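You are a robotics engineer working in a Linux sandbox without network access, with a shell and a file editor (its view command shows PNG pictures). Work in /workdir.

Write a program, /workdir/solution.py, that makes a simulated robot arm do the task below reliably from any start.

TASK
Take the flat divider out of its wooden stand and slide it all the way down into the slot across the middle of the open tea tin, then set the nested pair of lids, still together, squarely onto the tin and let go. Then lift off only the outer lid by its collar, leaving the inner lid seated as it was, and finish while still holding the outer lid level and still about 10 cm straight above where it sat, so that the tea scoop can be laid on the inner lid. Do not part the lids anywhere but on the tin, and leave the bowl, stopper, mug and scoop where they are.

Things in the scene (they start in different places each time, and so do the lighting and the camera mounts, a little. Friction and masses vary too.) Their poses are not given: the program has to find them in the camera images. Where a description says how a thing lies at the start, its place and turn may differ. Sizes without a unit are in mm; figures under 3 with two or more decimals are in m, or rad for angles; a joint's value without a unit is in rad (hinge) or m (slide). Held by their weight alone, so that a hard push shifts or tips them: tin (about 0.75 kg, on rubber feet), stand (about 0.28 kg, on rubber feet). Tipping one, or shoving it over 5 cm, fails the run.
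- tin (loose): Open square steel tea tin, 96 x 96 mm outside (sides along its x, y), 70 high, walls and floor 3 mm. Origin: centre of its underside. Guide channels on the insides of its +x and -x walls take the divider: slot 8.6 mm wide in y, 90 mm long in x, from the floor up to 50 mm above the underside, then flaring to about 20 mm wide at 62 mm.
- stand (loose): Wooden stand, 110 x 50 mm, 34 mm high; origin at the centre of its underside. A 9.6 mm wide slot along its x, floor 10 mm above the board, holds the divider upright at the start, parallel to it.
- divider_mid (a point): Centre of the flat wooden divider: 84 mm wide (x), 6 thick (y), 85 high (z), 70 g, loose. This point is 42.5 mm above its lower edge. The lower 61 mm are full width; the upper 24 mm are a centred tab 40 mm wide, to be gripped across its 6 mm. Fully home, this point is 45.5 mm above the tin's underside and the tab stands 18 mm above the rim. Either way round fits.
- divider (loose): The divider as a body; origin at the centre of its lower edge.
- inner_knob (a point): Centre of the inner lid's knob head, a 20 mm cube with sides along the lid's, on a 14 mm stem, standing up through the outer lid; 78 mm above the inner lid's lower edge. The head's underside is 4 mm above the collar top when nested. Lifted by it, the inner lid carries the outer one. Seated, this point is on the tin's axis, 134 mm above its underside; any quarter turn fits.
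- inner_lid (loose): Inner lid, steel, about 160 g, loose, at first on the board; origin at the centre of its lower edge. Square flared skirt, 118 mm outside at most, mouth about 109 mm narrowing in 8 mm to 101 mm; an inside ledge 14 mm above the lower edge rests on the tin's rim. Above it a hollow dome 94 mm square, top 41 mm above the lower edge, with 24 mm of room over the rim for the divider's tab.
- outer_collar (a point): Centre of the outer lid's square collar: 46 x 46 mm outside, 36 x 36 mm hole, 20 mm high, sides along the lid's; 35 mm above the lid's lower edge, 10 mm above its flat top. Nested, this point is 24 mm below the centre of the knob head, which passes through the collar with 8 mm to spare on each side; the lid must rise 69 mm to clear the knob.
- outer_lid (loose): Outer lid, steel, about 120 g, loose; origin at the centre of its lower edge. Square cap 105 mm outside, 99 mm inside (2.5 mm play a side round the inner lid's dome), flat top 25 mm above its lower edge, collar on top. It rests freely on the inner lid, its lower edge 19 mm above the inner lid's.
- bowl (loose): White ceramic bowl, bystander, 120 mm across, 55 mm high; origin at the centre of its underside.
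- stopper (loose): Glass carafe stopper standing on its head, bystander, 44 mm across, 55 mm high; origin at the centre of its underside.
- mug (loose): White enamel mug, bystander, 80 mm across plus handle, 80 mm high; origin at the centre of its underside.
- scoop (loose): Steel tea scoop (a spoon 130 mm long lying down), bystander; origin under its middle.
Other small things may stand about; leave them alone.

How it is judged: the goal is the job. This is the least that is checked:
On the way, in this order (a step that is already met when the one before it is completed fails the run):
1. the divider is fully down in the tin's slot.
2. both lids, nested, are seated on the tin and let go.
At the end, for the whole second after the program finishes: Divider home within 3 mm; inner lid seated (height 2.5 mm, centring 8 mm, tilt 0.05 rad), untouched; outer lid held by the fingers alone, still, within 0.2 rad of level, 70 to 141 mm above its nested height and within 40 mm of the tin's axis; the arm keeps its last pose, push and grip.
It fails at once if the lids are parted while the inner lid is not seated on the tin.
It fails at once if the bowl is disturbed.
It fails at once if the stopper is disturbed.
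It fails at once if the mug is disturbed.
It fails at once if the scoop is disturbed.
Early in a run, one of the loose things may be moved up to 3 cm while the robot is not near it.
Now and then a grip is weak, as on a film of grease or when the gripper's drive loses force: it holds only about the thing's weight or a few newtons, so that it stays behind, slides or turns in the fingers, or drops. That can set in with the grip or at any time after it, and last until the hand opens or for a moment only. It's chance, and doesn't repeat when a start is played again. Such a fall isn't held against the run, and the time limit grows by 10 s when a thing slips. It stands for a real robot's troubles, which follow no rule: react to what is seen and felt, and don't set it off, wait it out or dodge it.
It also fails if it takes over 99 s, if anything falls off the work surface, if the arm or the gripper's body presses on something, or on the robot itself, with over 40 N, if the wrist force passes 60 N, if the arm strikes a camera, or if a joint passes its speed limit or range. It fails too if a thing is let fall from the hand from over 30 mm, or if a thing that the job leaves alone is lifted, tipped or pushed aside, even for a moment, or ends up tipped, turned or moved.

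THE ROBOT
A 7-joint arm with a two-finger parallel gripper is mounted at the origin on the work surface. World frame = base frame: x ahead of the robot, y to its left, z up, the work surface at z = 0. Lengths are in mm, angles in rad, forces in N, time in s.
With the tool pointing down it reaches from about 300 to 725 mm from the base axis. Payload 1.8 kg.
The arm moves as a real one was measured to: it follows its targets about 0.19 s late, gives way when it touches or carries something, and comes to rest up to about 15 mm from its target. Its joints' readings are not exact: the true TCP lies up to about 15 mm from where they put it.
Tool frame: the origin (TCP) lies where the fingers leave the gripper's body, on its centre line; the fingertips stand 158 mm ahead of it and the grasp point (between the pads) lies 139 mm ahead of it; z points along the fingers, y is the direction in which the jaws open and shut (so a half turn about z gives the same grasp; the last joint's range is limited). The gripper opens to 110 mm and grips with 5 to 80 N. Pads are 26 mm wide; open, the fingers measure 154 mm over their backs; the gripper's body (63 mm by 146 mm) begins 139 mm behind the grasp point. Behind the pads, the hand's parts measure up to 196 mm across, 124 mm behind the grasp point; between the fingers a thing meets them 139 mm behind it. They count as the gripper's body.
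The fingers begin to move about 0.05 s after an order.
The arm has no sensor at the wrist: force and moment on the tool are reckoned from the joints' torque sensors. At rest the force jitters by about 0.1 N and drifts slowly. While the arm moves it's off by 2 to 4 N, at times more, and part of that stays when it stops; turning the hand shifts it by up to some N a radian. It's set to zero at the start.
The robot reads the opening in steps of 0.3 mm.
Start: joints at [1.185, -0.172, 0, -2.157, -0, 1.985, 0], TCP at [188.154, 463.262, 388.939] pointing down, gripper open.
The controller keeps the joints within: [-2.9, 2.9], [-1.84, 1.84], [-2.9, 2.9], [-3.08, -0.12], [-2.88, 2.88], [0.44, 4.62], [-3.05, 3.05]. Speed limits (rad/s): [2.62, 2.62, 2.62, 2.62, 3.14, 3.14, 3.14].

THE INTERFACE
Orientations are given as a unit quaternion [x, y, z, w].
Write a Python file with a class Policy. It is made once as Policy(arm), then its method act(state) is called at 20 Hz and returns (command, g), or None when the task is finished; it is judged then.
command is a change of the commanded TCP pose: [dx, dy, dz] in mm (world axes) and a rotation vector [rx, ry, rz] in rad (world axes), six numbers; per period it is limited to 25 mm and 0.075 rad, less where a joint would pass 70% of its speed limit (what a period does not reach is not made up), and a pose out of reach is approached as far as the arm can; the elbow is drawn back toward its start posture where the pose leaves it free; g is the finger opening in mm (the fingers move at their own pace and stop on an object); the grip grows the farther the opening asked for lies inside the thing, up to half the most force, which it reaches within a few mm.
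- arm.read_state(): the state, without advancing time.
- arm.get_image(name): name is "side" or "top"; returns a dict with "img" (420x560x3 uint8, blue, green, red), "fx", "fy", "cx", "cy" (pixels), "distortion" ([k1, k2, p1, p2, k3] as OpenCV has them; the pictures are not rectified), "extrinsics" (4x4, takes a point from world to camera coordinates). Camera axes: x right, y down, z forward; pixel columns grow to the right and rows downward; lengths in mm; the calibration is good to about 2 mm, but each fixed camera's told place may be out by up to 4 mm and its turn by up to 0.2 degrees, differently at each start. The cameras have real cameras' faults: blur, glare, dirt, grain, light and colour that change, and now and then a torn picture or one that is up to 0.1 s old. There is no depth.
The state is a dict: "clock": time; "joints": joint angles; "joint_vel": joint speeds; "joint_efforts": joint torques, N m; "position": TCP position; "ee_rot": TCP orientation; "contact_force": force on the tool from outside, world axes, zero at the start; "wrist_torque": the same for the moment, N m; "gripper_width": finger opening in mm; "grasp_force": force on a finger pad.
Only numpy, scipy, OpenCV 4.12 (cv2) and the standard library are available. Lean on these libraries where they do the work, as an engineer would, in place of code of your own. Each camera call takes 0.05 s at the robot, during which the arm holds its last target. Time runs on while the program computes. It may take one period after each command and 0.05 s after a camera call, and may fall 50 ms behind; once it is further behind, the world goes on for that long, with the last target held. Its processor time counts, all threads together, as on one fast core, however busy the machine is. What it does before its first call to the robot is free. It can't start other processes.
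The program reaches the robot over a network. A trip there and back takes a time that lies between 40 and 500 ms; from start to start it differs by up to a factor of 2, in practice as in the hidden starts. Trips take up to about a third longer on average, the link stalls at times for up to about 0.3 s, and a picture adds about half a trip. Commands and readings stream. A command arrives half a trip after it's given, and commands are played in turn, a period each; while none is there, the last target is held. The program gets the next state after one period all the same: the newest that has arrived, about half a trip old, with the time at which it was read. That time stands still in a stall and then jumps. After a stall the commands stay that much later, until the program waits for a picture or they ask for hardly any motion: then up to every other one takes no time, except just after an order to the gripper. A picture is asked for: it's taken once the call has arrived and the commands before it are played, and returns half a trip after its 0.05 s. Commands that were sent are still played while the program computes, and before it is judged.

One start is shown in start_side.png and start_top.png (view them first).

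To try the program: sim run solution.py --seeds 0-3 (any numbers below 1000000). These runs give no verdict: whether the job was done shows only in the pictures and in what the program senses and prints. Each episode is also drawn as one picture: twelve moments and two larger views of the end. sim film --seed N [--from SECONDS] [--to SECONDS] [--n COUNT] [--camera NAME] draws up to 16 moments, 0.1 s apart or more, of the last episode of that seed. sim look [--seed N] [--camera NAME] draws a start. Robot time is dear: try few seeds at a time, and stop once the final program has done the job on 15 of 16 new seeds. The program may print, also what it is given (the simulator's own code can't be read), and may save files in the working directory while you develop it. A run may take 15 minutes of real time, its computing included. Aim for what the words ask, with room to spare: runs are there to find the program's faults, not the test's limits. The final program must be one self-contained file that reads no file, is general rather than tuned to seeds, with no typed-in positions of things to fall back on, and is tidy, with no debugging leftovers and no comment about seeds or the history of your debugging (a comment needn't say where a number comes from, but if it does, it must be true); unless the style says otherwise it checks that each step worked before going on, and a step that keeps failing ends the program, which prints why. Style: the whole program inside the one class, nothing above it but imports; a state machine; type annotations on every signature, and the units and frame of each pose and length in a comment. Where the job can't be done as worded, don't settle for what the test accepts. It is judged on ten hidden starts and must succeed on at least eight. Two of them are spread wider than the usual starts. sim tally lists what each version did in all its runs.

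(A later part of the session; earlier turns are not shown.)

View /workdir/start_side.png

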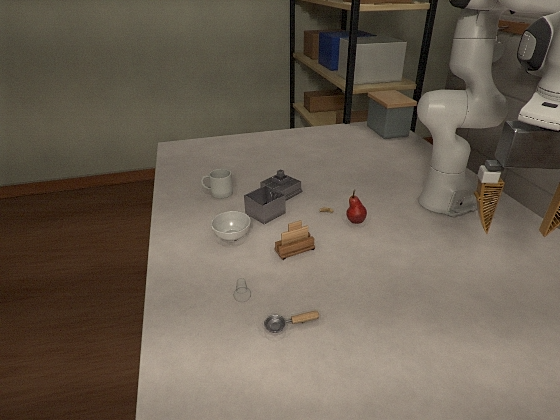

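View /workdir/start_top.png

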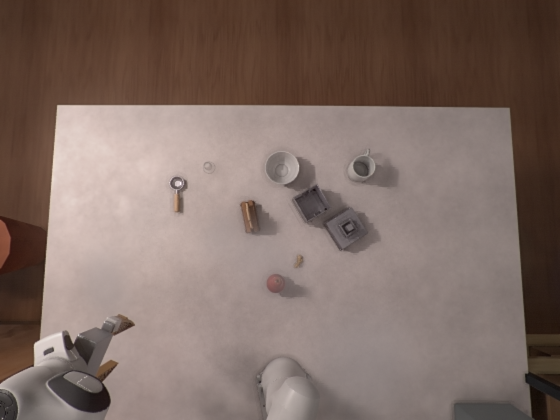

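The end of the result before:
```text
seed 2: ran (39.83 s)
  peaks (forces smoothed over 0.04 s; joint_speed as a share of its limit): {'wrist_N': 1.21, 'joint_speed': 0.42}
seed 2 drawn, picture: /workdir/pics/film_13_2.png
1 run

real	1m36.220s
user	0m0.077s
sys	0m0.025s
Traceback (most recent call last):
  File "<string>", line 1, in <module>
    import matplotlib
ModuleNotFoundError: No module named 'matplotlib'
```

```bash
cd /workdir; cat > dev/m2.py <<'E'
import pickle,cv2,numpy as np
from scipy.spatial.transform import Rotation as R
np.set_printoptions(precision=1,suppress=True,linewidth=200)
log,pics=pickle.load(open('data/mot.pkl','rb'))
for i,l in enumerate(log):
    if i%5==0: print(i,'%.2f'%l['clock'],l['cp'],l['position']-l['cp'],(R.from_quat(l['ee_rot'])*R.from_quat(l['cr']).inv()).as_rotvec()*1000,l['contact_force'],'%.1f %.1f'%(l['gripper_width'],l['grasp_force']))
def proj(d,P):
    E=np.array(d['extrinsics']);K=np.array([[d['fx'],0,d['cx']],[0,d['fy'],d['cy']],[0,0,1]])
    return cv2.projectPoints(np.array(P,float).reshape(-1,3),cv2.Rodrigues(E[:3,:3])[0],E[:3,3],K,np.array(d['distortion']))[0].reshape(-1,2)
out={'side':[],'top':[]}
for d in pics:
    s=d['state'];r=R.from_quat(s['ee_rot']);w=s['gripper_width']/2
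    c=proj(d,s['position']+r.apply([0,0,60]))[0]
    M=np.array([[3,0,240-3*c[0]],[0,3,240-3*c[1]]])
    im=cv2.warpAffine(d['img'],M,(480,480),flags=cv2.INTER_CUBIC)
    for p in proj(d,s['position']+r.apply([[0,0,0],[0,w,158],[0,-w,158]])):
        cv2.circle(im,tuple(int(x) for x in M@np.r_[p,1]),2,(0,255,0),-1)
    out[d['name']].append(im)
a=out['side']+out['top']
cv2.imwrite('z.png',np.vstack([np.hstack(a[i:i+4]) for i in range(0,16,4)]))
E
python3 dev/m2.py
```

View /workdir/z.png

```text
0 0.00 [188.2 463.3 388.7] [0. 0. 0.] [0. 0. 0.] [0. 0. 0.] 110.4 0.0
5 0.88 [195.5 455.5 386.5] [-7.3  7.8  2.2] [-0.   0.  29.6] [ 0.2  0.  -0.1] 110.4 0.0
10 1.13 [215.4 434.1 380.4] [-26.4  28.7   8. ] [ -0.6   0.4 108.7] [-0.9 -0.2  0.8] 109.9 0.0
15 1.38 [245.1 402.3 371.4] [-42.4  50.7  11.2] [-10.2   8.7 185.9] [-0.3  1.5  0.5] 109.9 0.0
20 1.63 [281.5 363.2 360.4] [-52.1  65.3  13.8] [-15.8  21.4 235.8] [-1.7 -0.4  0.1] 109.9 0.0
25 1.88 [321.7 320.  348.1] [-58.2  72.8  16.9] [-12.5  25.5 266.6] [-1.  -0.2 -0.4] 109.9 0.0
30 2.12 [362.8 275.8 335.6] [-63.6  77.5  19. ] [ -9.4  25.9 292.2] [-1.8 -0.5 -0.3] 109.9 0.0
35 2.38 [401.9 233.9 323.7] [-60.9  71.8  18.2] [ -4.8  24.5 277.7] [-1.1 -0.4  0.5] 109.9 0.0
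40 2.63 [435.9 197.3 313.4] [-57.9  61.2  19.5] [  4.4  19.5 251.6] [-0.4 -1.6 -0. ] 109.9 0.0
45 2.87 [462.1 169.3 305.5] [-52.7  49.8  16.7] [  9.7  14.9 215.9] [-1.7 -0.4 -0.3] 109.9 0.0
50 3.13 [477.3 152.9 300.8] [-38.3  28.4   8.5] [  4.6  11.6 143.7] [-1.5 -1.   0. ] 109.9 0.0
55 3.37 [480. 150. 300.] [-19.8   8.3   3.2] [-4.8  7.9 71.3] [-0.4 -0.9  0.7] 109.9 0.0
60 3.63 [480. 150. 300.] [-6.7 -5.  -1.1] [-13.    7.6  24.3] [-0.6 -1.7  1.3] 109.9 0.0
65 3.88 [480. 150. 300.] [-4.9 -5.  -1.6] [-14.1   7.7  18.2] [-1.3 -1.9  1.6] 109.9 0.0
70 4.12 [480. 150. 300.] [-5.2 -3.9 -1.3] [-14.1   7.1  17.8] [-0.8 -2.6  1.5] 109.9 0.0
75 5.14 [482. 150. 300.] [-7.1 -4.2 -1.1] [-14.9   6.6  14.5] [-0.2 -2.1  2.1] 109.9 0.0
80 5.39 [482. 150. 300.] [-6.9 -4.2 -1.1] [-14.8   6.5  14.3] [-0.6 -2.1  1.9] 109.9 0.0
85 5.63 [482. 150. 300.] [-5.5 -4.2 -1.1] [-15.    5.9  12.3] [-1.1 -2.   2. ] 109.9 0.0
90 5.89 [484. 150. 300.] [-7.3 -4.  -1.3] [-15.5   6.1  11.4] [-1.1 -2.   2.3] 109.9 0.0
95 6.13 [484. 150. 300.] [-6.5 -4.  -1.1] [-15.5   5.4   9.9] [-1.2 -1.8  2.1] 109.9 0.0
100 6.38 [486. 150. 300.] [-7.3 -4.  -1.2] [-16.    5.2   8.4] [-0.9 -2.1  2. ] 109.9 0.0
105 6.63 [486. 150. 300.] [-7.3 -3.9 -1.3] [-16.3   5.3   7.9] [-1.1 -2.   1.8] 109.9 0.0
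110 6.89 [486. 150. 300.] [-5.7 -3.9 -1.1] [-16.3   4.3   6.2] [-0.6 -1.9  1.8] 109.9 0.0
115 7.13 [484. 150. 300.] [-3.2 -3.8 -1.4] [-16.7   4.5   5.5] [-1.1 -2.   1.8] 109.9 0.0
120 7.38 [484. 150. 300.] [-3.2 -3.6 -1.4] [-17.    4.5   5.4] [-0.9 -1.9  1.8] 109.9 0.0
125 7.64 [484. 150. 300.] [-3.4 -3.2 -1.4] [-17.1   4.4   6. ] [-1.  -2.   1.7] 109.9 0.0
130 7.88 [482. 150. 300.] [-1.4 -3.2 -1.3] [-17.2   4.3   5.5] [-1.1 -2.   1.6] 109.9 0.0
135 8.14 [482. 150. 300.] [-1.5 -2.9 -1.3] [-17.4   4.2   6. ] [-1.  -1.9  1.8] 109.9 0.0
140 8.39 [480. 150. 300.] [ 0.5 -2.7 -1.3] [-17.4   4.2   6.1] [-0.9 -2.1  1.7] 109.9 0.0
145 8.64 [480. 150. 300.] [ 0.5 -2.7 -1.3] [-17.5   4.1   5.7] [-0.9 -2.4  1.6] 109.9 0.0
150 8.89 [480. 150. 300.] [ 0.3 -2.1 -1.3] [-17.5   4.1   6.5] [-0.6 -2.3  1.5] 109.9 0.0
155 9.14 [480. 153. 300.] [ 0.3 -5.2 -1.2] [-17.6   4.    6.2] [-0.4 -2.4  1.4] 109.9 0.0
160 9.39 [480. 153. 300.] [-0.1 -3.9 -1.2] [-17.1   4.1   8. ] [-0.4 -2.6  1.4] 109.9 0.0
165 9.64 [480. 156. 300.] [-0.6 -5.2 -1.2] [-16.7   4.2  10.7] [-0.6 -3.1  1.8] 109.9 0.0
170 9.89 [480. 156. 300.] [-0.5 -5.6 -1.2] [-16.9   4.2   9.8] [-0.9 -2.8  1.5] 109.9 0.0
175 10.14 [480. 156. 300.] [-1.2 -3.2 -1.2] [-16.1   4.4  13.7] [-0.5 -3.   0.8] 109.9 0.0
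180 10.38 [480. 153. 300.] [-1.4  0.2 -1.2] [-16.1   4.4  14.3] [-0.6 -3.   0.9] 109.9 0.0
185 10.64 [480. 153. 300.] [-1.1 -0.7 -1.2] [-16.2   4.4  12.4] [-0.7 -2.5  0.7] 109.9 0.0
190 10.88 [480. 153. 300.] [-0.4 -2.8 -1.2] [-16.2   4.4   8.2] [-0.9 -2.1  0.4] 109.9 0.0
195 11.13 [480. 150. 300.] [-0.5  0.4 -1.2] [-16.3   4.3   8.6] [-0.5 -2.1  0.5] 109.9 0.0
200 11.38 [480. 150. 300.] [-0.  -1.1 -1.2] [-16.4   4.4   5.3] [-0.9 -2.   0.6] 109.9 0.0
205 11.63 [480. 150. 303.] [ 0.3 -2.2 -4.2] [-16.4   4.4   3. ] [-1.2 -1.8  0.5] 109.9 0.0
210 11.88 [480. 150. 303.] [ 0.2 -1.9 -4.2] [-16.5   4.3   3.7] [-0.8 -2.   0.8] 109.9 0.0
215 12.14 [480. 150. 303.] [ 0.2 -2.  -4.2] [-16.6   4.3   3.6] [-0.8 -2.1  0.6] 109.9 0.0
220 12.38 [480. 150. 306.] [ 0.3 -2.  -7.2] [-16.7   4.2   3.6] [-0.7 -2.   0.6] 109.9 0.0
225 12.64 [480. 150. 306.] [ 0.4 -2.  -7.1] [-16.7   3.9   3.6] [-1.1 -2.4  0.7] 109.9 0.0
230 12.89 [480. 150. 303.] [ 0.5 -1.9 -3.8] [-16.7   3.4   3.6] [-1.2 -2.2  0.8] 109.9 0.0
235 13.12 [480. 150. 303.] [ 0.5 -1.9 -3.8] [-16.7   3.4   3.6] [-1.1 -2.3  0.7] 109.9 0.0
240 13.38 [480. 150. 303.] [ 0.5 -1.9 -3.8] [-16.8   3.3   3.6] [-1.2 -2.5  0.7] 109.9 0.0
245 13.63 [480. 150. 300.] [ 0.5 -1.9 -0.8] [-16.9   3.3   3.6] [-1.  -2.5  0.7] 109.9 0.0
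250 13.89 [480. 150. 300.] [ 0.5 -1.9 -0.8] [-17.    3.3   3.6] [-1.1 -2.5  0.6] 109.9 0.0
255 14.13 [480. 150. 300.] [ 0.5 -1.9 -0.8] [-17.    3.3   3.6] [-1.  -2.5  0.6] 109.9 0.0
260 14.38 [480. 150. 300.] [ 0.5 -1.9 -0.8] [-17.1   2.9 -35.7] [-1.1 -2.4  0.7] 109.9 0.0
265 14.64 [480. 150. 300.] [ 0.4 -1.6 -0.8] [ -17.3    2.  -141.4] [-0.8 -2.3  0.6] 109.9 0.0
270 14.89 [480. 150. 300.] [ 0.3 -1.2 -0.8] [ -17.5    1.  -243.9] [-1.  -2.3  0.2] 109.9 0.0
275 15.13 [480. 150. 300.] [ 0.3 -1.2 -0.8] [ -17.6    0.4 -321.8] [-2.2 -1.2  0.1] 109.9 0.0
280 15.39 [480. 150. 300.] [ 0.3 -1.2 -0.8] [ -17.6   -0.  -362.7] [-0.5 -0.9  0.6] 109.9 0.0
285 15.64 [480. 150. 300.] [ 0.3 -1.2 -0.8] [ -17.6   -0.2 -381.8] [-1.2 -0.4  0.8] 109.9 0.0
290 15.89 [480. 150. 300.] [ 0.3 -1.2 -0.8] [ -17.6   -0.1 -374.2] [-0.9  0.4  0.4] 109.9 0.0
295 16.14 [480. 150. 300.] [ 0.4 -1.4 -0.8] [ -17.5    0.2 -340. ] [-0.9  0.   0.7] 109.9 0.0
300 16.38 [480. 150. 300.] [ 0.5 -1.9 -0.8] [ -17.4    0.8 -285.8] [-0.  -0.4 -0.5] 109.9 0.0
305 16.64 [480. 150. 300.] [ 0.5 -2.  -0.8] [ -17.1    1.7 -191.7] [ 0.1  0.2 -0.4] 109.9 0.0
310 16.79 [480. 150. 300.] [ 0.5 -1.9 -0.8] [ -17.     2.2 -126.2] [ 0.2 -0.7 -0.9] 109.9 0.0
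315 17.14 [480. 150. 300.] [ 0.5 -1.9 -0.8] [-16.9   3.1 -25.7] [-0.1 -0.4 -1.1] 109.9 0.0
320 17.39 [480. 150. 300.] [ 0.5 -1.9 -0.8] [-16.9   3.2 -14.8] [-0.2 -0.4 -1.1] 109.9 0.0
325 17.64 [480. 150. 300.] [ 0.5 -1.9 -0.8] [-16.9   3.2 -13.4] [-0.2 -0.4 -1.3] 109.9 0.0
330 18.73 [480. 148. 300.] [ 0.5  0.1 -0.8] [-16.9   3.2 -13.1] [-0.1 -0.3 -1.1] 109.9 0.0
335 18.97 [480. 127. 300.] [ 0.5 21.1 -0.8] [-16.9   3.2 -13. ] [-0.1 -0.2 -1.2] 90.0 0.0
340 19.23 [480.   87.5 300. ] [ 1.5 56.7 -1.1] [-16.6   3.9 -10.6] [-0.1  1.  -0.9] 30.7 0.0
345 19.47 [480.  35. 300.] [ 3.4 99.9 -2.1] [-16.6   6.7 -11.1] [ 0.9  2.5 -0.7] 29.9 0.0
350 19.72 [480.  -25.1 300. ] [  6.2 127.7  -4.6] [-14.9  14.9 -13.3] [-0.   1.  -0.4] 29.9 0.0
355 19.98 [480.  -87.3 300. ] [  7.2 135.6  -4.1] [ -6.7  18.6 -19.1] [ 0.9  2.3 -1.5] 29.9 0.0
360 20.23 [ 480.  -146.3  300. ] [  5.9 135.4  -3.2] [  3.4  18.3 -22.9] [-0.3  1.7 -1.7] 29.9 0.0
365 20.48 [ 480.  -196.6  300. ] [  0.7 123.8  -3.5] [ 10.6  16.7 -24.3] [ 1.4  0.9 -0.5] 29.9 0.0
370 20.73 [ 480.  -232.8  300. ] [ -6.5 101.7  -0.8] [ 13.7   6.9 -23. ] [ 0.   0.6 -0.5] 29.9 0.0
375 20.98 [ 480.  -249.5  300. ] [-8.2 66.4  0.7] [  3.8   1.  -18.9] [ 0.4  1.3 -0.4] 29.9 0.0
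380 21.22 [ 480. -250.  300.] [-7.7 27.7 -0.4] [ -9.5   1.9 -14.6] [-0.4  1.   0.1] 29.9 0.0
385 21.47 [ 480. -250.  300.] [-6.2  4.  -1.8] [-14.    1.3 -13.9] [ 0.1  0.8 -0.4] 29.9 0.0
390 21.72 [ 480. -250.  300.] [-4.4  0.2 -2.6] [-15.6   1.8 -11.9] [-0.1  0.4  0.3] 29.9 0.0
395 21.97 [ 480. -250.  300.] [-3.3  1.7 -2.5] [-15.2   1.4  -8.5] [-0.1 -0.8 -0.1] 29.9 0.0
400 23.11 [ 480. -250.  300.] [-3.4  1.3 -2.6] [-14.1   1.1  16.2] [ 0.1 -1.  -0. ] 29.9 0.0
405 23.36 [ 480. -250.  300.] [-3.4  1.3 -2.6] [-14.    1.7 111. ] [ 0.2 -0.6 -0. ] 29.9 0.0
410 23.62 [ 480. -250.  300.] [-4.1  0.  -2.6] [-12.    1.4 228.7] [ 0.3 -0.4  0.1] 29.9 0.0
415 23.87 [ 480. -250.  300.] [-4.1 -0.  -2.6] [-11.7   1.7 309.1] [ 0.4 -1.   1.4] 29.9 0.0
420 24.12 [ 480. -250.  300.] [-3.9  0.2 -2.6] [-11.5   1.8 360.6] [ 0.2 -0.2  1. ] 29.9 0.0
425 24.36 [ 480. -250.  300.] [-3.9  0.2 -2.6] [-11.3   1.7 391.8] [ 0.4 -1.3  0.6] 29.9 0.0
430 24.62 [ 480. -250.  300.] [-3.8  0.3 -2.6] [-11.1   1.6 392.5] [ 0.3 -1.7  0.8] 29.9 0.0
435 24.86 [ 480. -250.  300.] [-3.8  0.3 -2.5] [-11.    1.3 374.2] [-0.5 -2.3  1.1] 29.9 0.0
440 25.12 [ 480. -250.  300.] [-3.8  0.3 -2.5] [-10.9   0.8 310.3] [-0.5 -1.5  0.1] 29.9 0.0
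445 25.37 [ 480. -250.  300.] [-3.7  0.3 -2.5] [-10.7   0.3 225.4] [-1.  -1.6 -1.3] 29.9 0.0
450 25.60 [ 480. -250.  300.] [-3.7  0.4 -2.5] [-10.6  -0.4 121.8] [-2.  -2.2  0.3] 29.9 0.0
455 25.87 [ 480. -250.  300.] [-3.7  0.4 -2.6] [-10.4  -0.9  37.2] [-1.4 -1.8 -0. ] 29.9 0.0
460 26.12 [ 480. -250.  300.] [-3.7  0.4 -2.6] [-10.2  -1.1  19. ] [-1.1 -2.1  0.2] 29.9 0.0
465 26.36 [ 480. -250.  300.] [-3.7  0.4 -2.6] [-10.   -1.2  16.8] [-1.1 -2.1  0.2] 29.9 0.0
470 27.38 [ 480.2 -249.3  300. ] [-3.9 -0.4 -2.6] [-9.7 -1.4 14.3] [-1.5 -2.6  0. ] 29.9 0.0
475 27.62 [ 487.4 -226.9  300. ] [-11.1 -22.7  -2.6] [ -9.6  -1.6 -48.3] [-1.4 -2.4  0.1] 29.9 0.0
480 27.88 [ 501.9 -181.7  300. ] [-22.8 -62.6  -2.6] [  -9.3   -2.4 -163.9] [-2.4 -4.4  0.5] 29.9 0.0
485 28.12 [ 520. -125.  300.] [-27.2 -90.3  -2.6] [  -7.9   -3.6 -256.5] [-1.  -3.2 -0.2] 29.9 0.0
490 28.36 [538.1 -68.3 300. ] [-26.8 -98.2  -2.6] [  -6.3   -4.7 -289.4] [-1.1 -3.2  0.6] 29.9 0.0
495 28.62 [552.6 -23.1 300. ] [-24.7 -79.5  -2.6] [  -4.5   -5.5 -250.8] [-0.4 -1.2  0.3] 29.9 0.0
500 28.88 [559.8  -0.7 300. ] [-22.4 -55.9  -1.8] [  -2.7   -8.4 -182.4] [-0.  -2.3  0.4] 29.9 0.0
505 29.13 [560.   0. 300.] [-10.5 -14.8  -1.4] [  2.  -13.5 -72.4] [-0.2 -2.9 -0.1] 29.9 0.0
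510 29.37 [560.   0. 300.] [-4.3  2.2 -2.4] [  5.1 -12.5 -25.7] [-1.7 -2.1 -0. ] 29.9 0.0
515 29.62 [560.   0. 300.] [-3.1  0.9 -2.8] [  5.4 -11.3 -19.6] [-2.1 -2.   0.2] 29.9 0.0
520 29.88 [560.   0. 300.] [-3.   0.1 -2.7] [  4.6 -11.2 -19. ] [-2.  -1.5  0.2] 29.9 0.0
525 30.93 [556.3   8.  300. ] [ 0.8 -7.7 -2.7] [  2.8 -11.2  13.9] [-2.  -1.6  0.3] 29.9 0.0
530 31.18 [542.7  37.  300. ] [ 14.2 -36.   -2.8] [  2.  -10.9 131.3] [-2.  -2.4  0.1] 1.1 0.0
535 31.43 [522.2  81.  300. ] [ 33.9 -66.9  -3.2] [  1.8  -7.6 263.1] [-0.3 -2.6  0.5] 0.5 0.0
540 31.68 [497.7 133.6 300. ] [ 48.4 -82.8  -6.4] [  1.9   2.8 341.5] [-0.1 -2.9  0.4] 0.5 0.0
545 31.92 [472.2 188.  300. ] [ 53.7 -91.3  -5.9] [ -2.    9.6 391.9] [-0.6 -2.7 -0.2] 0.5 0.0
550 32.18 [449.  237.9 300. ] [ 47.9 -82.1  -4.2] [ -7.3  12.8 368.9] [-0.5 -2.1 -0.5] 0.5 0.0
555 32.43 [430.8 276.8 300. ] [ 38.6 -67.3  -3.6] [-10.5  13.1 312.8] [-3.4 -2.8  0.1] 0.5 0.0
560 32.68 [421.  297.9 300. ] [ 24.6 -43.1  -3.5] [-13.4  11.1 211.6] [-1.6 -2.   0.4] 0.5 0.0
565 32.93 [420. 300. 300.] [ 10.3 -20.2  -3.6] [-15.    9.4 103.2] [-1.1 -2.  -0. ] 0.5 0.0
570 33.18 [420. 300. 300.] [-0.  -4.9 -3.6] [-15.6   8.3  31.9] [-2.7 -1.9  0.1] 0.5 0.0
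575 33.43 [420. 300. 300.] [-1.4 -2.9 -3.5] [-15.2   8.3  17.5] [-2.4 -2.2 -0.1] 0.5 0.0
580 33.67 [420. 300. 300.] [-0.3 -4.4 -3.4] [-14.4   8.6  13.7] [-3.2 -1.6 -0.1] 0.5 0.0
585 34.83 [420.  294.4 300. ] [-0.7  1.7 -3.2] [-12.7   9.2   4.3] [-2.8 -2.  -0.3] 0.5 0.0
590 35.08 [420. 264. 300.] [-0.5 31.9 -3.2] [-12.9   8.9 -47. ] [-3.  -1.7 -0.4] 42.7 0.0
595 35.33 [420.  214.9 300. ] [ 3.9 71.6 -4. ] [ -14.    10.7 -124.4] [-1.6  0.5 -0.5] 59.8 0.0
600 35.58 [420.  156.1 300. ] [ 7.9 94.4 -5.8] [ -21.    18.  -164.8] [-1.5  0.2 -1.1] 60.1 0.0
605 35.83 [420.   96.3 300. ] [ 9.1 99.3 -4.5] [ -18.6   24.6 -181. ] [-0.9  1.3 -0. ] 60.1 0.0
610 36.08 [420.   44.6 300. ] [ 8.5 91.3 -3.3] [  -7.8   29.  -177.3] [-1.8 -0.1 -0.7] 60.1 0.0
615 36.33 [420.    9.8 300. ] [ 6.8 65.  -2.7] [  -3.5   27.8 -138.5] [-1.9 -0.1 -0.5] 60.1 0.0
620 36.58 [420.   0. 300.] [ 4.8 28.6 -2.2] [  0.8  25.6 -78. ] [-1.4 -1.9 -0.4] 60.1 0.0
625 36.83 [420.   0. 300.] [ 3.6  4.3 -2. ] [  4.2  24.  -34.5] [-0.9 -1.2 -0.3] 60.1 0.0
630 37.08 [420.   0. 300.] [ 3.3  0.8 -2.2] [  4.4  23.4 -21.7] [-0.6 -0.4 -0.1] 60.1 0.0
635 37.33 [420.   0. 300.] [ 3.2  1.2 -2.2] [  0.4  22.8 -17.6] [-0.4 -0.   0.1] 60.1 0.0
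```

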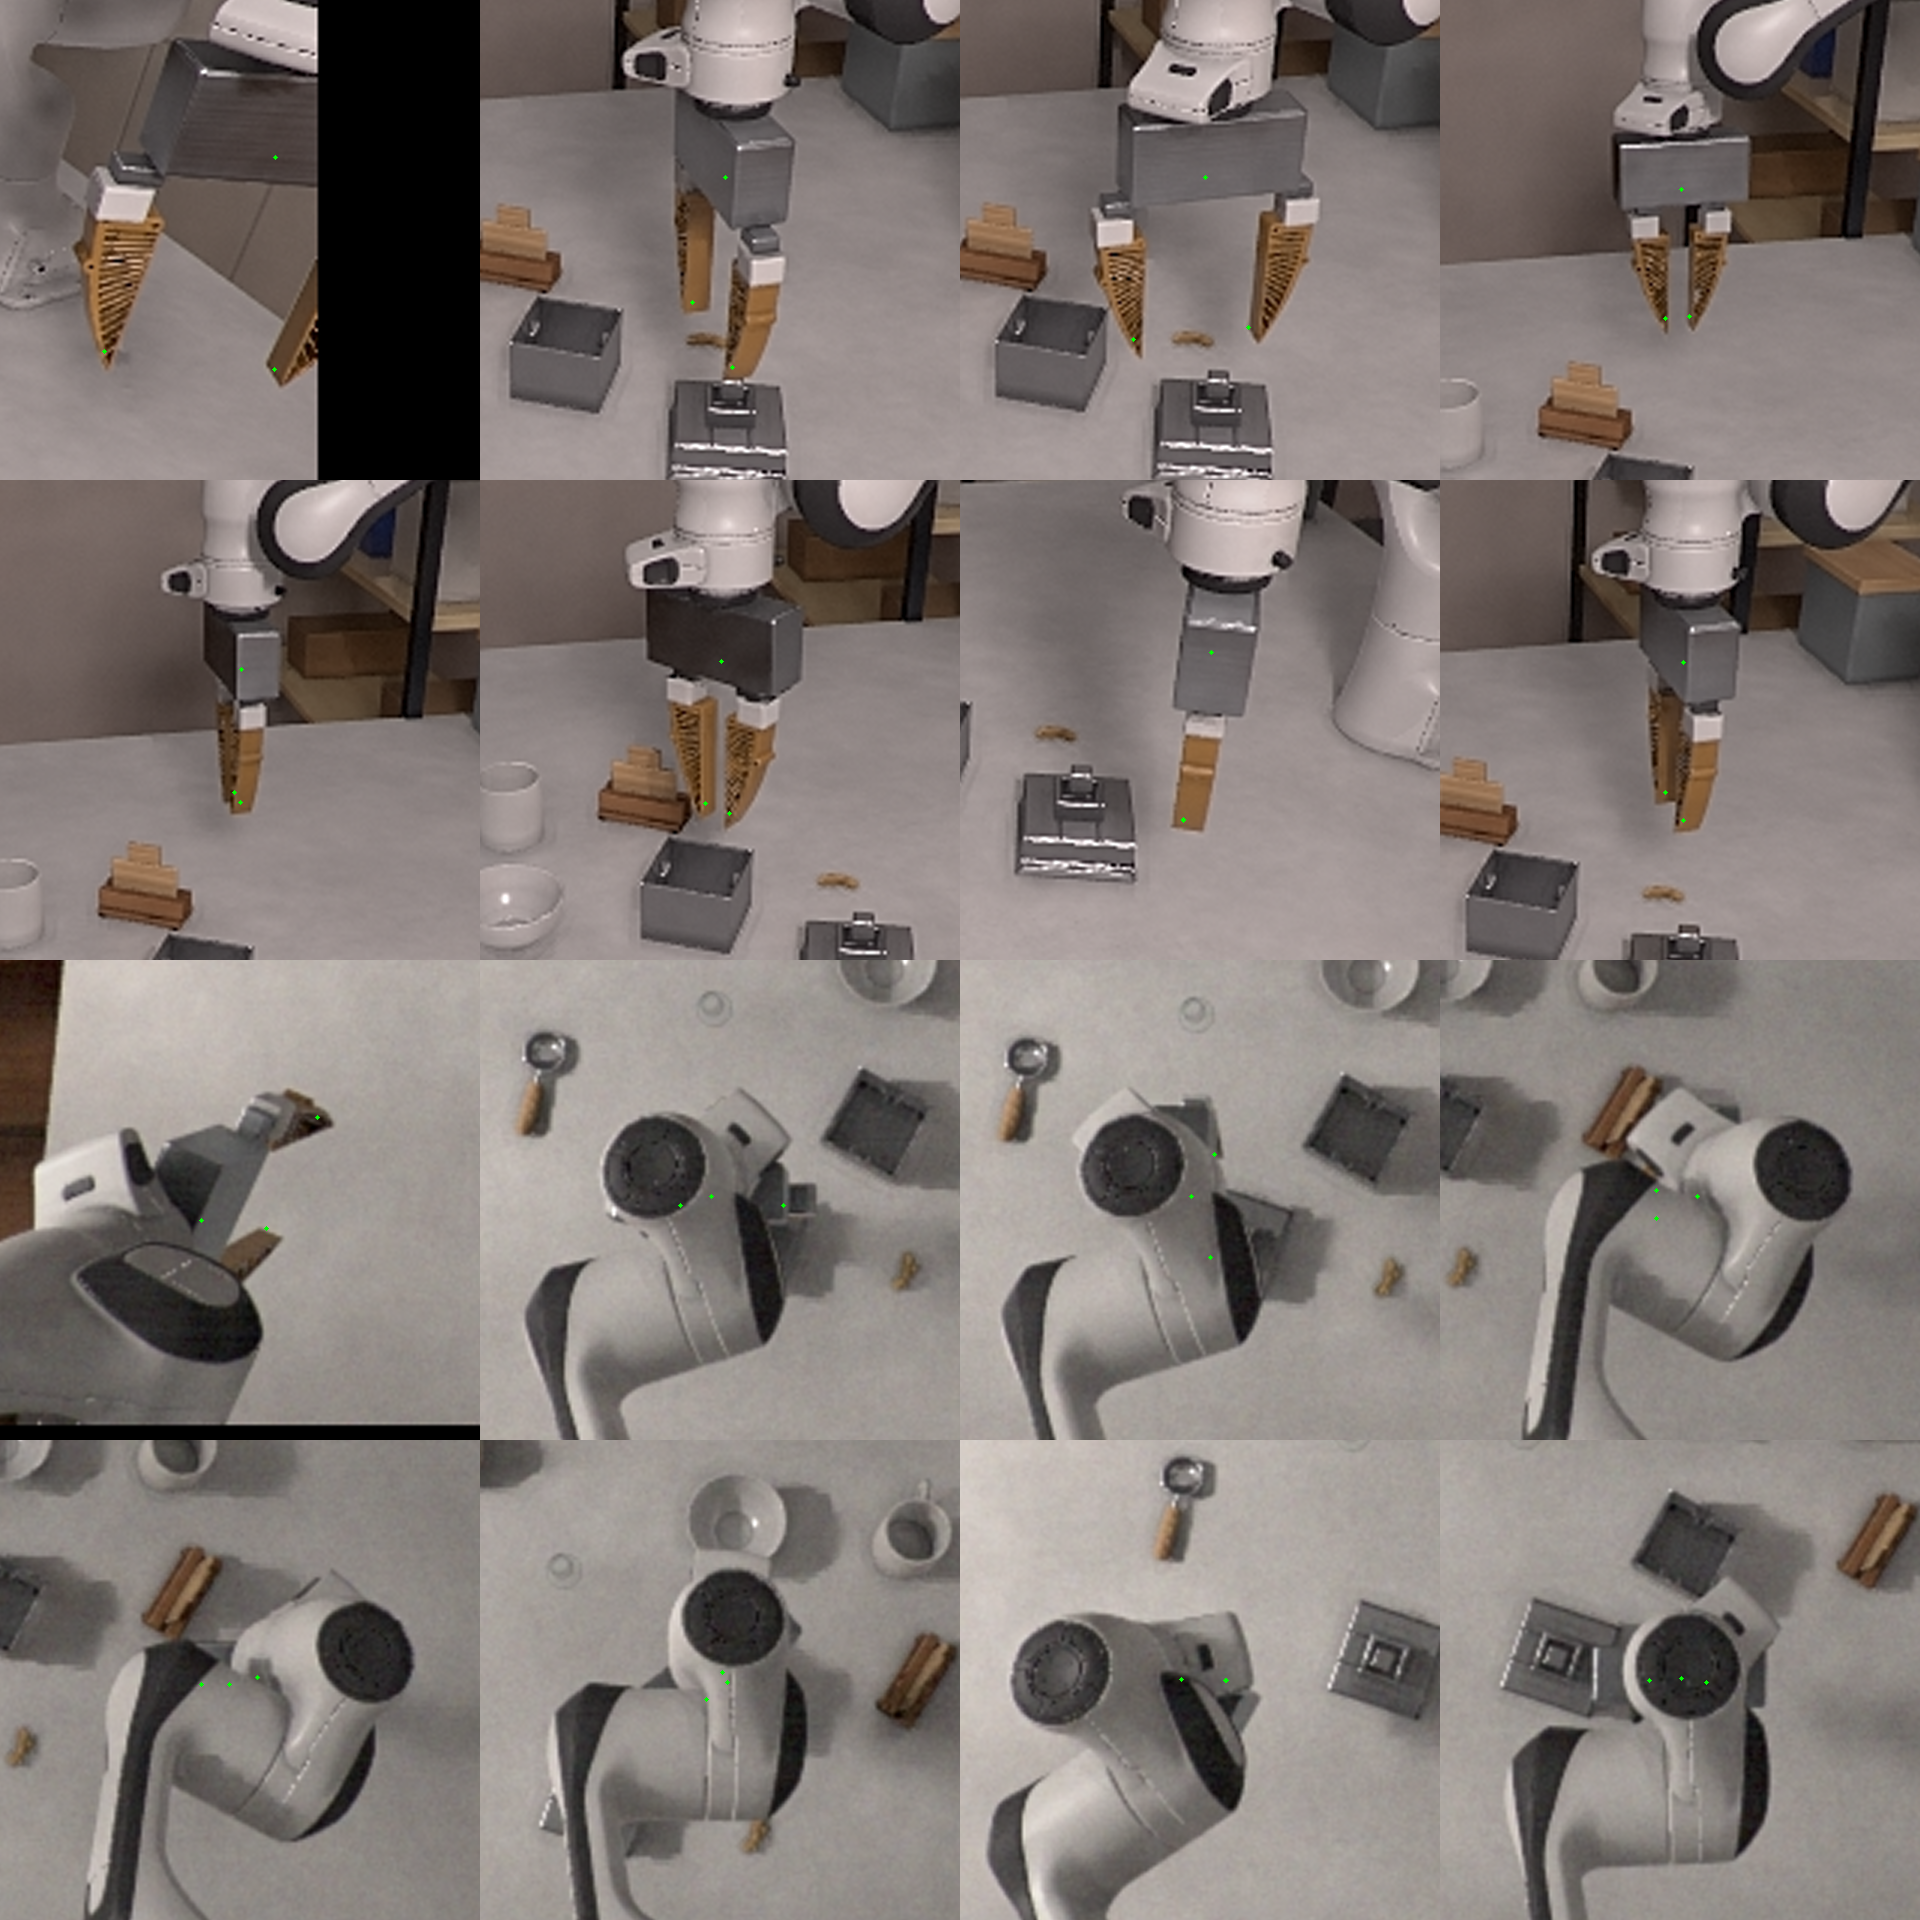

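```bash
cd /workdir; cat > dev/kin.py <<'E'
import numpy as np
from scipy.spatial.transform import Rotation as R
DH=[(0,333,0),(0,0,-np.pi/2),(0,316,np.pi/2),(82.5,0,np.pi/2),(-82.5,384,-np.pi/2),(0,0,np.pi/2),(88,0,np.pi/2)]
def frames(q):
    T=np.eye(4);out=[]
    for (a,d,al),t in zip(DH,q):
        ca,sa,c,s=np.cos(al),np.sin(al),np.cos(t),np.sin(t)
        T=T@np.array([[c,-s,0,a],[s*ca,c*ca,-sa,-d*sa],[s*sa,c*sa,ca,d*ca],[0,0,0,1]]);out.append(T)
    return out
def pose(p,r):
    T=np.eye(4);T[:3,:3]=R.from_quat(r).as_matrix();T[:3,3]=p;return T
def jac(q,p):
    return np.array([np.r_[np.cross(T[:3,2],p-T[:3,3]),T[:3,2]] for T in frames(q)]).T
E
cat > dev/m3.py <<'E'
import pickle,cv2,sys;from kin import *
np.set_printoptions(precision=1,suppress=True,linewidth=200)
log,pics=pickle.load(open('data/mot.pkl','rb'))
for l in log[::200]:
    X=np.linalg.inv(frames(l['joints'])[-1])@pose(l['position'],l['ee_rot']);print(X[:3,3].round(2).tolist(),R.from_matrix(X[:3,:3]).as_rotvec()*1000)
# IK replica
q0=np.array([1.185, -0.172, 0, -2.157, -0, 1.985, 0]);q=log[0]['joints'].copy();Q=[]
for l in log:
    for it in range(4):
        T=frames(q)[-1]@X;e=np.r_[l['cp']-T[:3,3],(R.from_quat(l['cr'])*R.from_matrix(T[:3,:3]).inv()).as_rotvec()]
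        J=jac(q,T[:3,3]); 
        q=q+np.linalg.solve(np.vstack([J,np.eye(7)[2]]),np.r_[e,0*(l['joints'][2])-q[2]])
    Q.append(q)
for i in range(0,len(log),10):
    l=log[i];print(i,'%.3f'%l['joints'][2],(Q[i]-l['joints'])*1000,l['joint_vel']*1000,l['wrist_torque']*100)
E
PYTHONPATH=dev python3 dev/m3.py
```

```text
Traceback (most recent call last):
  File "/workdir/dev/m3.py", line 1, in <module>
    import pickle,cv2,sys;from kin import *
    ^^^^^^^^^^^^^^^^^^^^^
ModuleNotFoundError: No module named 'cv2'
```

```bash
cd /workdir; python3 dev/m3.py
```

```text
[0.0, -0.0, 190.5] [ 0. -0. -0.]
[-0.0, -0.0, 190.5] [ 0. -0. -0.]
[0.0, 0.0, 190.5] [-0.  0.  0.]
[-0.0, -0.0, 190.5] [ 0. -0. -0.]
0 0.000 [ 0.  0. -0.  0. -0. -0.  0.] [ 0.8  0.5  0.7 -1.1  0.4  0.5  0.1] [ 0.1  0.3 -0.1]
10 -0.000 [-73.3 -41.4   0.4 -64.6  -0.   23.9  35.8] [-29.3   0.3 -14.  -15.9   0.    0.3  -0.7] [ 4.6  0.7 -4.8]
20 -0.044 [-212.2  -82.3   44.5 -126.2   -0.    68.8   67.2] [-204.6 -120.7 -139.5 -208.6   -1.1   75.1  137.4] [ 11.5  -8.9 -10.7]
30 -0.123 [-345.4  -13.7  123.3  -72.4   22.3   82.5   55.6] [-310.7  -64.7 -171.7 -183.6  -59.2  128.9  177. ] [  8.6 -12.2 -13.7]
40 -0.214 [-394.    83.3  213.9   23.9   46.    69.5   40.5] [-345.6   68.2 -160.4  -25.5  -14.9  129.3  150.3] [ 4.8 -8.5 -6.7]
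50 -0.272 [-357.5   90.   271.8   67.1   46.6   26.6   26.8] [-252.1  196.6  -60.7  112.9   -0.5   85.   117.3] [ -0.8 -13.7 -12.7]
60 -0.278 [-278.8   20.1  278.2   19.2   45.7    8.7   -4.9] [-79.1  65.6  24.6  51.4  11.9   3.3  10.8] [ -6.3 -13.5  -6.3]
70 -0.239 [-240.3   13.7  238.8   13.7   40.7    8.7   -9. ] [-82.3  -1.1  79.7   0.9   8.4  -0.7   0.9] [ 3.9 -8.  -5.4]
80 -0.195 [-197.    18.3  195.3   19.7   36.8    7.8  -10.2] [-22.7  12.5  17.8  14.8   6.1   1.8   0.2] [-0.5 -4.4 -2.1]
90 -0.170 [-171.6   18.4  169.8   21.1   33.9    6.8  -11.3] [-56.1   1.6  55.9   1.9   4.4   0.1  -0.9] [-3.5 -8.7 -7.3]
100 -0.145 [-146.6   18.5  144.8   21.7   31.2    5.9  -12.5] [-47.2   7.4  46.9   5.4   4.2  -0.1  -1.2] [-0.4 -7.5 -5.8]
110 -0.123 [-124.2   14.3  123.3   16.9   29.2    5.9  -12.5] [-42.4  15.4  37.7  15.8   4.3  -0.1   0.2] [ 0.2 -7.6 -4.6]
120 -0.105 [-104.9    6.5  105.     8.7   27.9    6.8  -11.3] [-31.7  -0.4  37.3   0.6   0.9  -0.6   0.2] [-1.1 -8.5 -6.7]
130 -0.089 [-88.9   1.   89.5   2.3  26.9   7.8 -10.2] [-27.8   0.8  28.5   0.3   2.1   0.8  -0.2] [ 1.3 -8.3 -6.9]
140 -0.076 [-75.1  -4.5  75.7  -4.1  25.9   8.7  -9. ] [-23.6   1.2  23.1  -0.2   1.4  -0.   -0.9] [ 1.4 -7.7 -5.8]
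150 -0.065 [-65.   -4.5  64.7  -4.1  25.1   8.7  -9. ] [-17.3   0.8  18.6  -1.2   0.7  -0.6   1.3] [ 4.8 -5.6 -2.2]
160 -0.055 [-51.6  -1.9  54.6  -1.1  23.6   8.2  -3.3] [-3.   1.3 30.6 -0.4  8.7  0.1 -0.1] [ 6.1 -5.5 -2.8]
170 -0.047 [-40.4   0.8  46.6   2.   22.6   7.8   2.4] [-13.3  -0.8  11.1   0.4   0.4  -0.5  -1.2] [ 6.2 -7.8 -5.3]
180 -0.038 [-43.5  -1.9  38.4  -1.   20.8   8.2  -3.3] [-11.9   0.5   7.6   0.4  -0.5  -0.6  -0. ] [12.7 -6.1 -2. ]
190 -0.037 [-35.8  -1.9  36.9  -1.   20.8   8.3  -3.3] [-8.2 -0.2  4.6  0.2 -0.8 -0.  -1. ] [ 8.1 -7.8 -4.4]
200 -0.034 [-36.   -4.5  34.2  -4.1  20.8   8.7  -9. ] [-22.9   0.    1.1  -0.2  -0.4  -0.   -0.2] [ 7.1 -8.8 -6.3]
210 -0.032 [-32.1  -8.4  31.9  -0.2  20.8   0.9  -9. ] [-5.6  0.4  8.4 -0.5  0.3 -0.2  0.7] [ 8.8 -7.8 -5.3]
220 -0.029 [-28.8 -12.2  28.7   3.7  20.8  -6.8  -9. ] [-4.7  0.7  6.4 -1.8 -0.3  0.4  0.4] [ 9.  -7.  -4.4]
230 -0.026 [-26.   -8.4  26.   -1.   20.8   0.9  -9. ] [-5.3  0.7  5.8  0.3  0.8 -0.3 -0.5] [10.5 -8.5 -6.9]
240 -0.024 [-23.9  -8.4  23.8  -1.   20.8   0.9  -9. ] [-2.9 -0.1  2.6 -0.5 -1.6 -0.1 -0.8] [11.2 -8.4 -6.8]
250 -0.022 [-22.   -4.5  21.9  -4.9  20.8   8.7  -9. ] [-3.6  0.2  3.4  0.5 -0.9 -1.2 -0.6] [11.4 -7.9 -6.4]
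260 -0.020 [-20.5  -4.5  20.4  -4.9  20.8   8.7 -48.3] [-2.8 -0.4  4.2  1.1  1.2 -0.7 -0.6] [11.4 -8.3 -6. ]
270 -0.018 [ -20.1   -4.5   18.5   -4.9   20.8    8.7 -258.1] [   1.4   -0.1   -1.4    0.9    0.1    0.2 -375.7] [13.9 -7.2 -6.8]
280 -0.018 [ -20.1   -4.5   18.5   -4.9   20.8    8.7 -376.8] [  -0.5    0.2    0.2   -0.8    0.7   -0.6 -760. ] [ 3.9 -5.8 -5.5]
290 -0.018 [ -20.1   -4.5   18.5   -4.9   20.8    8.7 -388.3] [  -1.    -0.3   -1.5   -0.4   -0.3   -0.1 -884.4] [-1.9 -7.2 -3.4]
300 -0.021 [ -20.6   -4.5   20.6   -4.9   20.8    8.7 -298.3] [   7.3    0.3   -9.7   -2.     0.2   -0.1 -762.9] [ 3.3  3.  -2.4]
310 -0.024 [ -23.7   -4.5   23.6   -4.9   20.8    8.7 -138.8] [   2.9   -0.5   -2.3    2.     0.4    1.5 -470.6] [ 2.2  4.7 -4.4]
320 -0.024 [-23.8  -4.5  23.7  -4.9  20.8   8.7 -27.4] [  0.1  -0.6   0.4   0.2  -0.3  -0.6 -13.5] [-0.1  5.9 -2.7]
330 -0.024 [-27.6  -6.2  23.6  -6.9  20.8   9.  -29.5] [ 0.7  0.5  0.9 -0.2 -0.  -0.5  0.7] [ 0.5  6.7 -2.8]
340 -0.028 [-142.9  -47.7   28.4  -53.9   20.8   14.9 -137.6] [-42.5   0.1 -43.2  -7.5   0.2  -0.7 -76.6] [-3.9  4.6  6.9]
350 -0.069 [-332.3  -61.    68.5  -60.6   20.8   17.3 -289.8] [-194.9  -69.5 -174.1  -85.7   -0.4    0.2 -344.2] [ 2.2 -4.   4.4]
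360 -0.175 [-450.    35.1  175.    42.6   20.8    9.2 -311.8] [-285.4  -12.4 -224.7   -3.6    0.7   -0.4 -495.5] [-11.2   6.2  10.7]
370 -0.275 [-457.7  119.1  275.1  136.5   22.4  -11.2 -220.7] [-290.5   88.7 -153.7  133.9   -0.6    0.4 -459.1] [-15.6   6.2   5.4]
380 -0.313 [-356.9   55.9  313.2   69.3   20.8  -16.6  -70.6] [-225.2  180.6    2.6  188.1   33.1   -0.8 -254.9] [-19.1   0.1   8.5]
390 -0.293 [-291.8    9.3  293.    21.4   10.   -16.6  -16.7] [-85.1   7.6 107.9   9.7   0.1  -0.3  -0.2] [-9.  -1.2  5. ]
400 -0.214 [-215.6    8.9  214.2   20.4   10.   -16.6    8.8] [ 0.8  0.2  0.2 -0.   0.9  0.7 -0.4] [-3.   1.7 -6.2]
410 -0.197 [-194.7    8.9  196.5   20.4    7.7  -16.6  225.9] [-63.1  -0.4  55.9   0.4   1.2   0.5 293.5] [-6.4  1.6 -1.7]
420 -0.169 [-168.2    8.9  169.5   20.2    7.7  -16.6  357.3] [-45.8   0.5  48.   -0.3  -0.8  -0.  733.3] [-7.4 -4.9 -0.8]
430 -0.149 [-147.7    8.9  149.    20.1    7.7  -16.6  389.2] [-35.2  -0.3  35.2   0.1  -0.    0.9 845.3] [-0.2 -1.6 -7.3]
440 -0.132 [-130.7    8.9  131.8   19.9    7.7  -16.6  306.8] [-32.2   0.7  32.4   1.3  -0.6  -0.5 786.6] [ 3.4 -1.5 -6.7]
450 -0.116 [-115.4    8.9  116.4   19.9    7.7  -16.6  118.2] [-32.   -1.   31.3   0.8   1.1   0.2 454.8] [  7.4  -8.6 -16.6]
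460 -0.100 [-98.7   8.9  99.7  19.9   7.7 -16.6  15.4] [-33.6  -1.7  31.7  -0.3   1.5   0.9  20.7] [ 8.1 -4.7 -7.4]
470 -0.075 [-72.9   8.6  75.3  19.4   7.7 -16.5  12.1] [ 0.3 -0.3  1.   0.8 -0.8  0.7  0.6] [10.7 -6.8 -9.8]
480 -0.064 [ 58.9 -12.2  63.8  -6.5   7.7 -11.3 -45.7] [ -0.9   0.6 124.    1.5   0.1   0.8  -0.1] [  1.9  -4.3 -13.9]
490 0.032 [ 219.4   12.5  -32.3   24.3    7.7  -17.5 -106.8] [ 236.6    0.6  222.7    0.    -0.1    0.  -154.9] [  4.9  -7.4 -12.3]
500 0.125 [ 227.5   56.3 -125.    79.3    7.7  -31.2  -84.4] [ 205.5   65.1  135.    90.5    0.5   -0.9 -181.1] [ 3.8  3.4 -5.3]
510 0.156 [ 151.1   13.9 -156.1   28.9    7.7  -26.8  -34.7] [ 26.8  44.1  -0.6  47.7   0.  -11.3 -42.9] [ 15.9  -7.5 -23.4]
520 0.141 [ 139.8    9.4 -141.    23.2    7.7  -24.3  -24.2] [ 47.9  -1.2 -43.9   0.4   0.8   1.1  -0.5] [  0.6  -6.8 -19.5]
530 0.118 [ 182.7  -36.  -117.6  -35.     7.7  -11.1  192.3] [ 42.9  -0.7 -15.6  -1.1  -0.5  -5.8   2.2] [ -1.6  -6.5 -21.8]
540 0.126 [ 294.9 -103.7 -126.4 -110.7    7.7   10.5  505.6] [ 232.7 -119.4   97.7 -160.8    0.    -0.1  959.5] [ -1.1 -10.1 -11.2]
550 0.207 [ 389.5  -46.9 -206.9  -48.     3.2   14.2  549.6] [ 278.4 -121.1  192.7 -128.9   29.5   -0.  1315.1] [18.  -7.6 -3.7]
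560 0.288 [ 384.1   -2.8 -288.     0.9   -3.4   10.2  309.9] [245.2  -0.5 104.1  -1.5   0.4  -0.6 997.2] [18.9 -8.4 -4. ]
570 0.301 [ 308.4   -1.6 -301.     2.3   -3.4   10.    41.6] [ 91.   -0.4  -0.6   0.4   0.6   0.2 211.8] [ 24.9 -14.4  -5.7]
580 0.262 [ 269.    -1.6 -262.5    2.3   -3.4   10.    22.5] [ 88.3  -0.2 -90.   -0.7   0.2   0.3  -0.9] [ 12.3 -22.9 -14.4]
590 0.212 [ 158.8  -59.2 -212.   -65.    -3.4   19.8  -97.9] [ 36.3  -2.4 -51.4   1.5   0.1  -0.1  -0.1] [ 19.8 -19.8  -9.6]
600 0.122 [ -51.7 -159.9 -122.5 -164.9   -3.5   31.2 -336.4] [ -38.1 -238.4 -296.1 -269.7   -0.6   -0.  -636. ] [ 24.1 -22.   -8.4]
610 -0.035 [-235.8 -102.3   35.   -99.1    4.3   26.5 -381.6] [-187.8 -251.8 -334.5 -248.9  -92.4    5.9 -842.9] [  7.7 -21.7 -13.4]
620 -0.174 [-243.8  -29.1  174.2  -32.1   58.    24.9 -190.5] [-172.   -68.9 -170.4  -52.9  -69.2    1.5 -542.4] [  1.5 -15.1  -8.3]
630 -0.196 [-200.   -19.2  195.9  -23.5   66.5   23.1  -75.3] [-22.3  -0.   27.8  -3.6  -0.2   3.4 -19.6] [  0.7 -11.3  -3.7]
```

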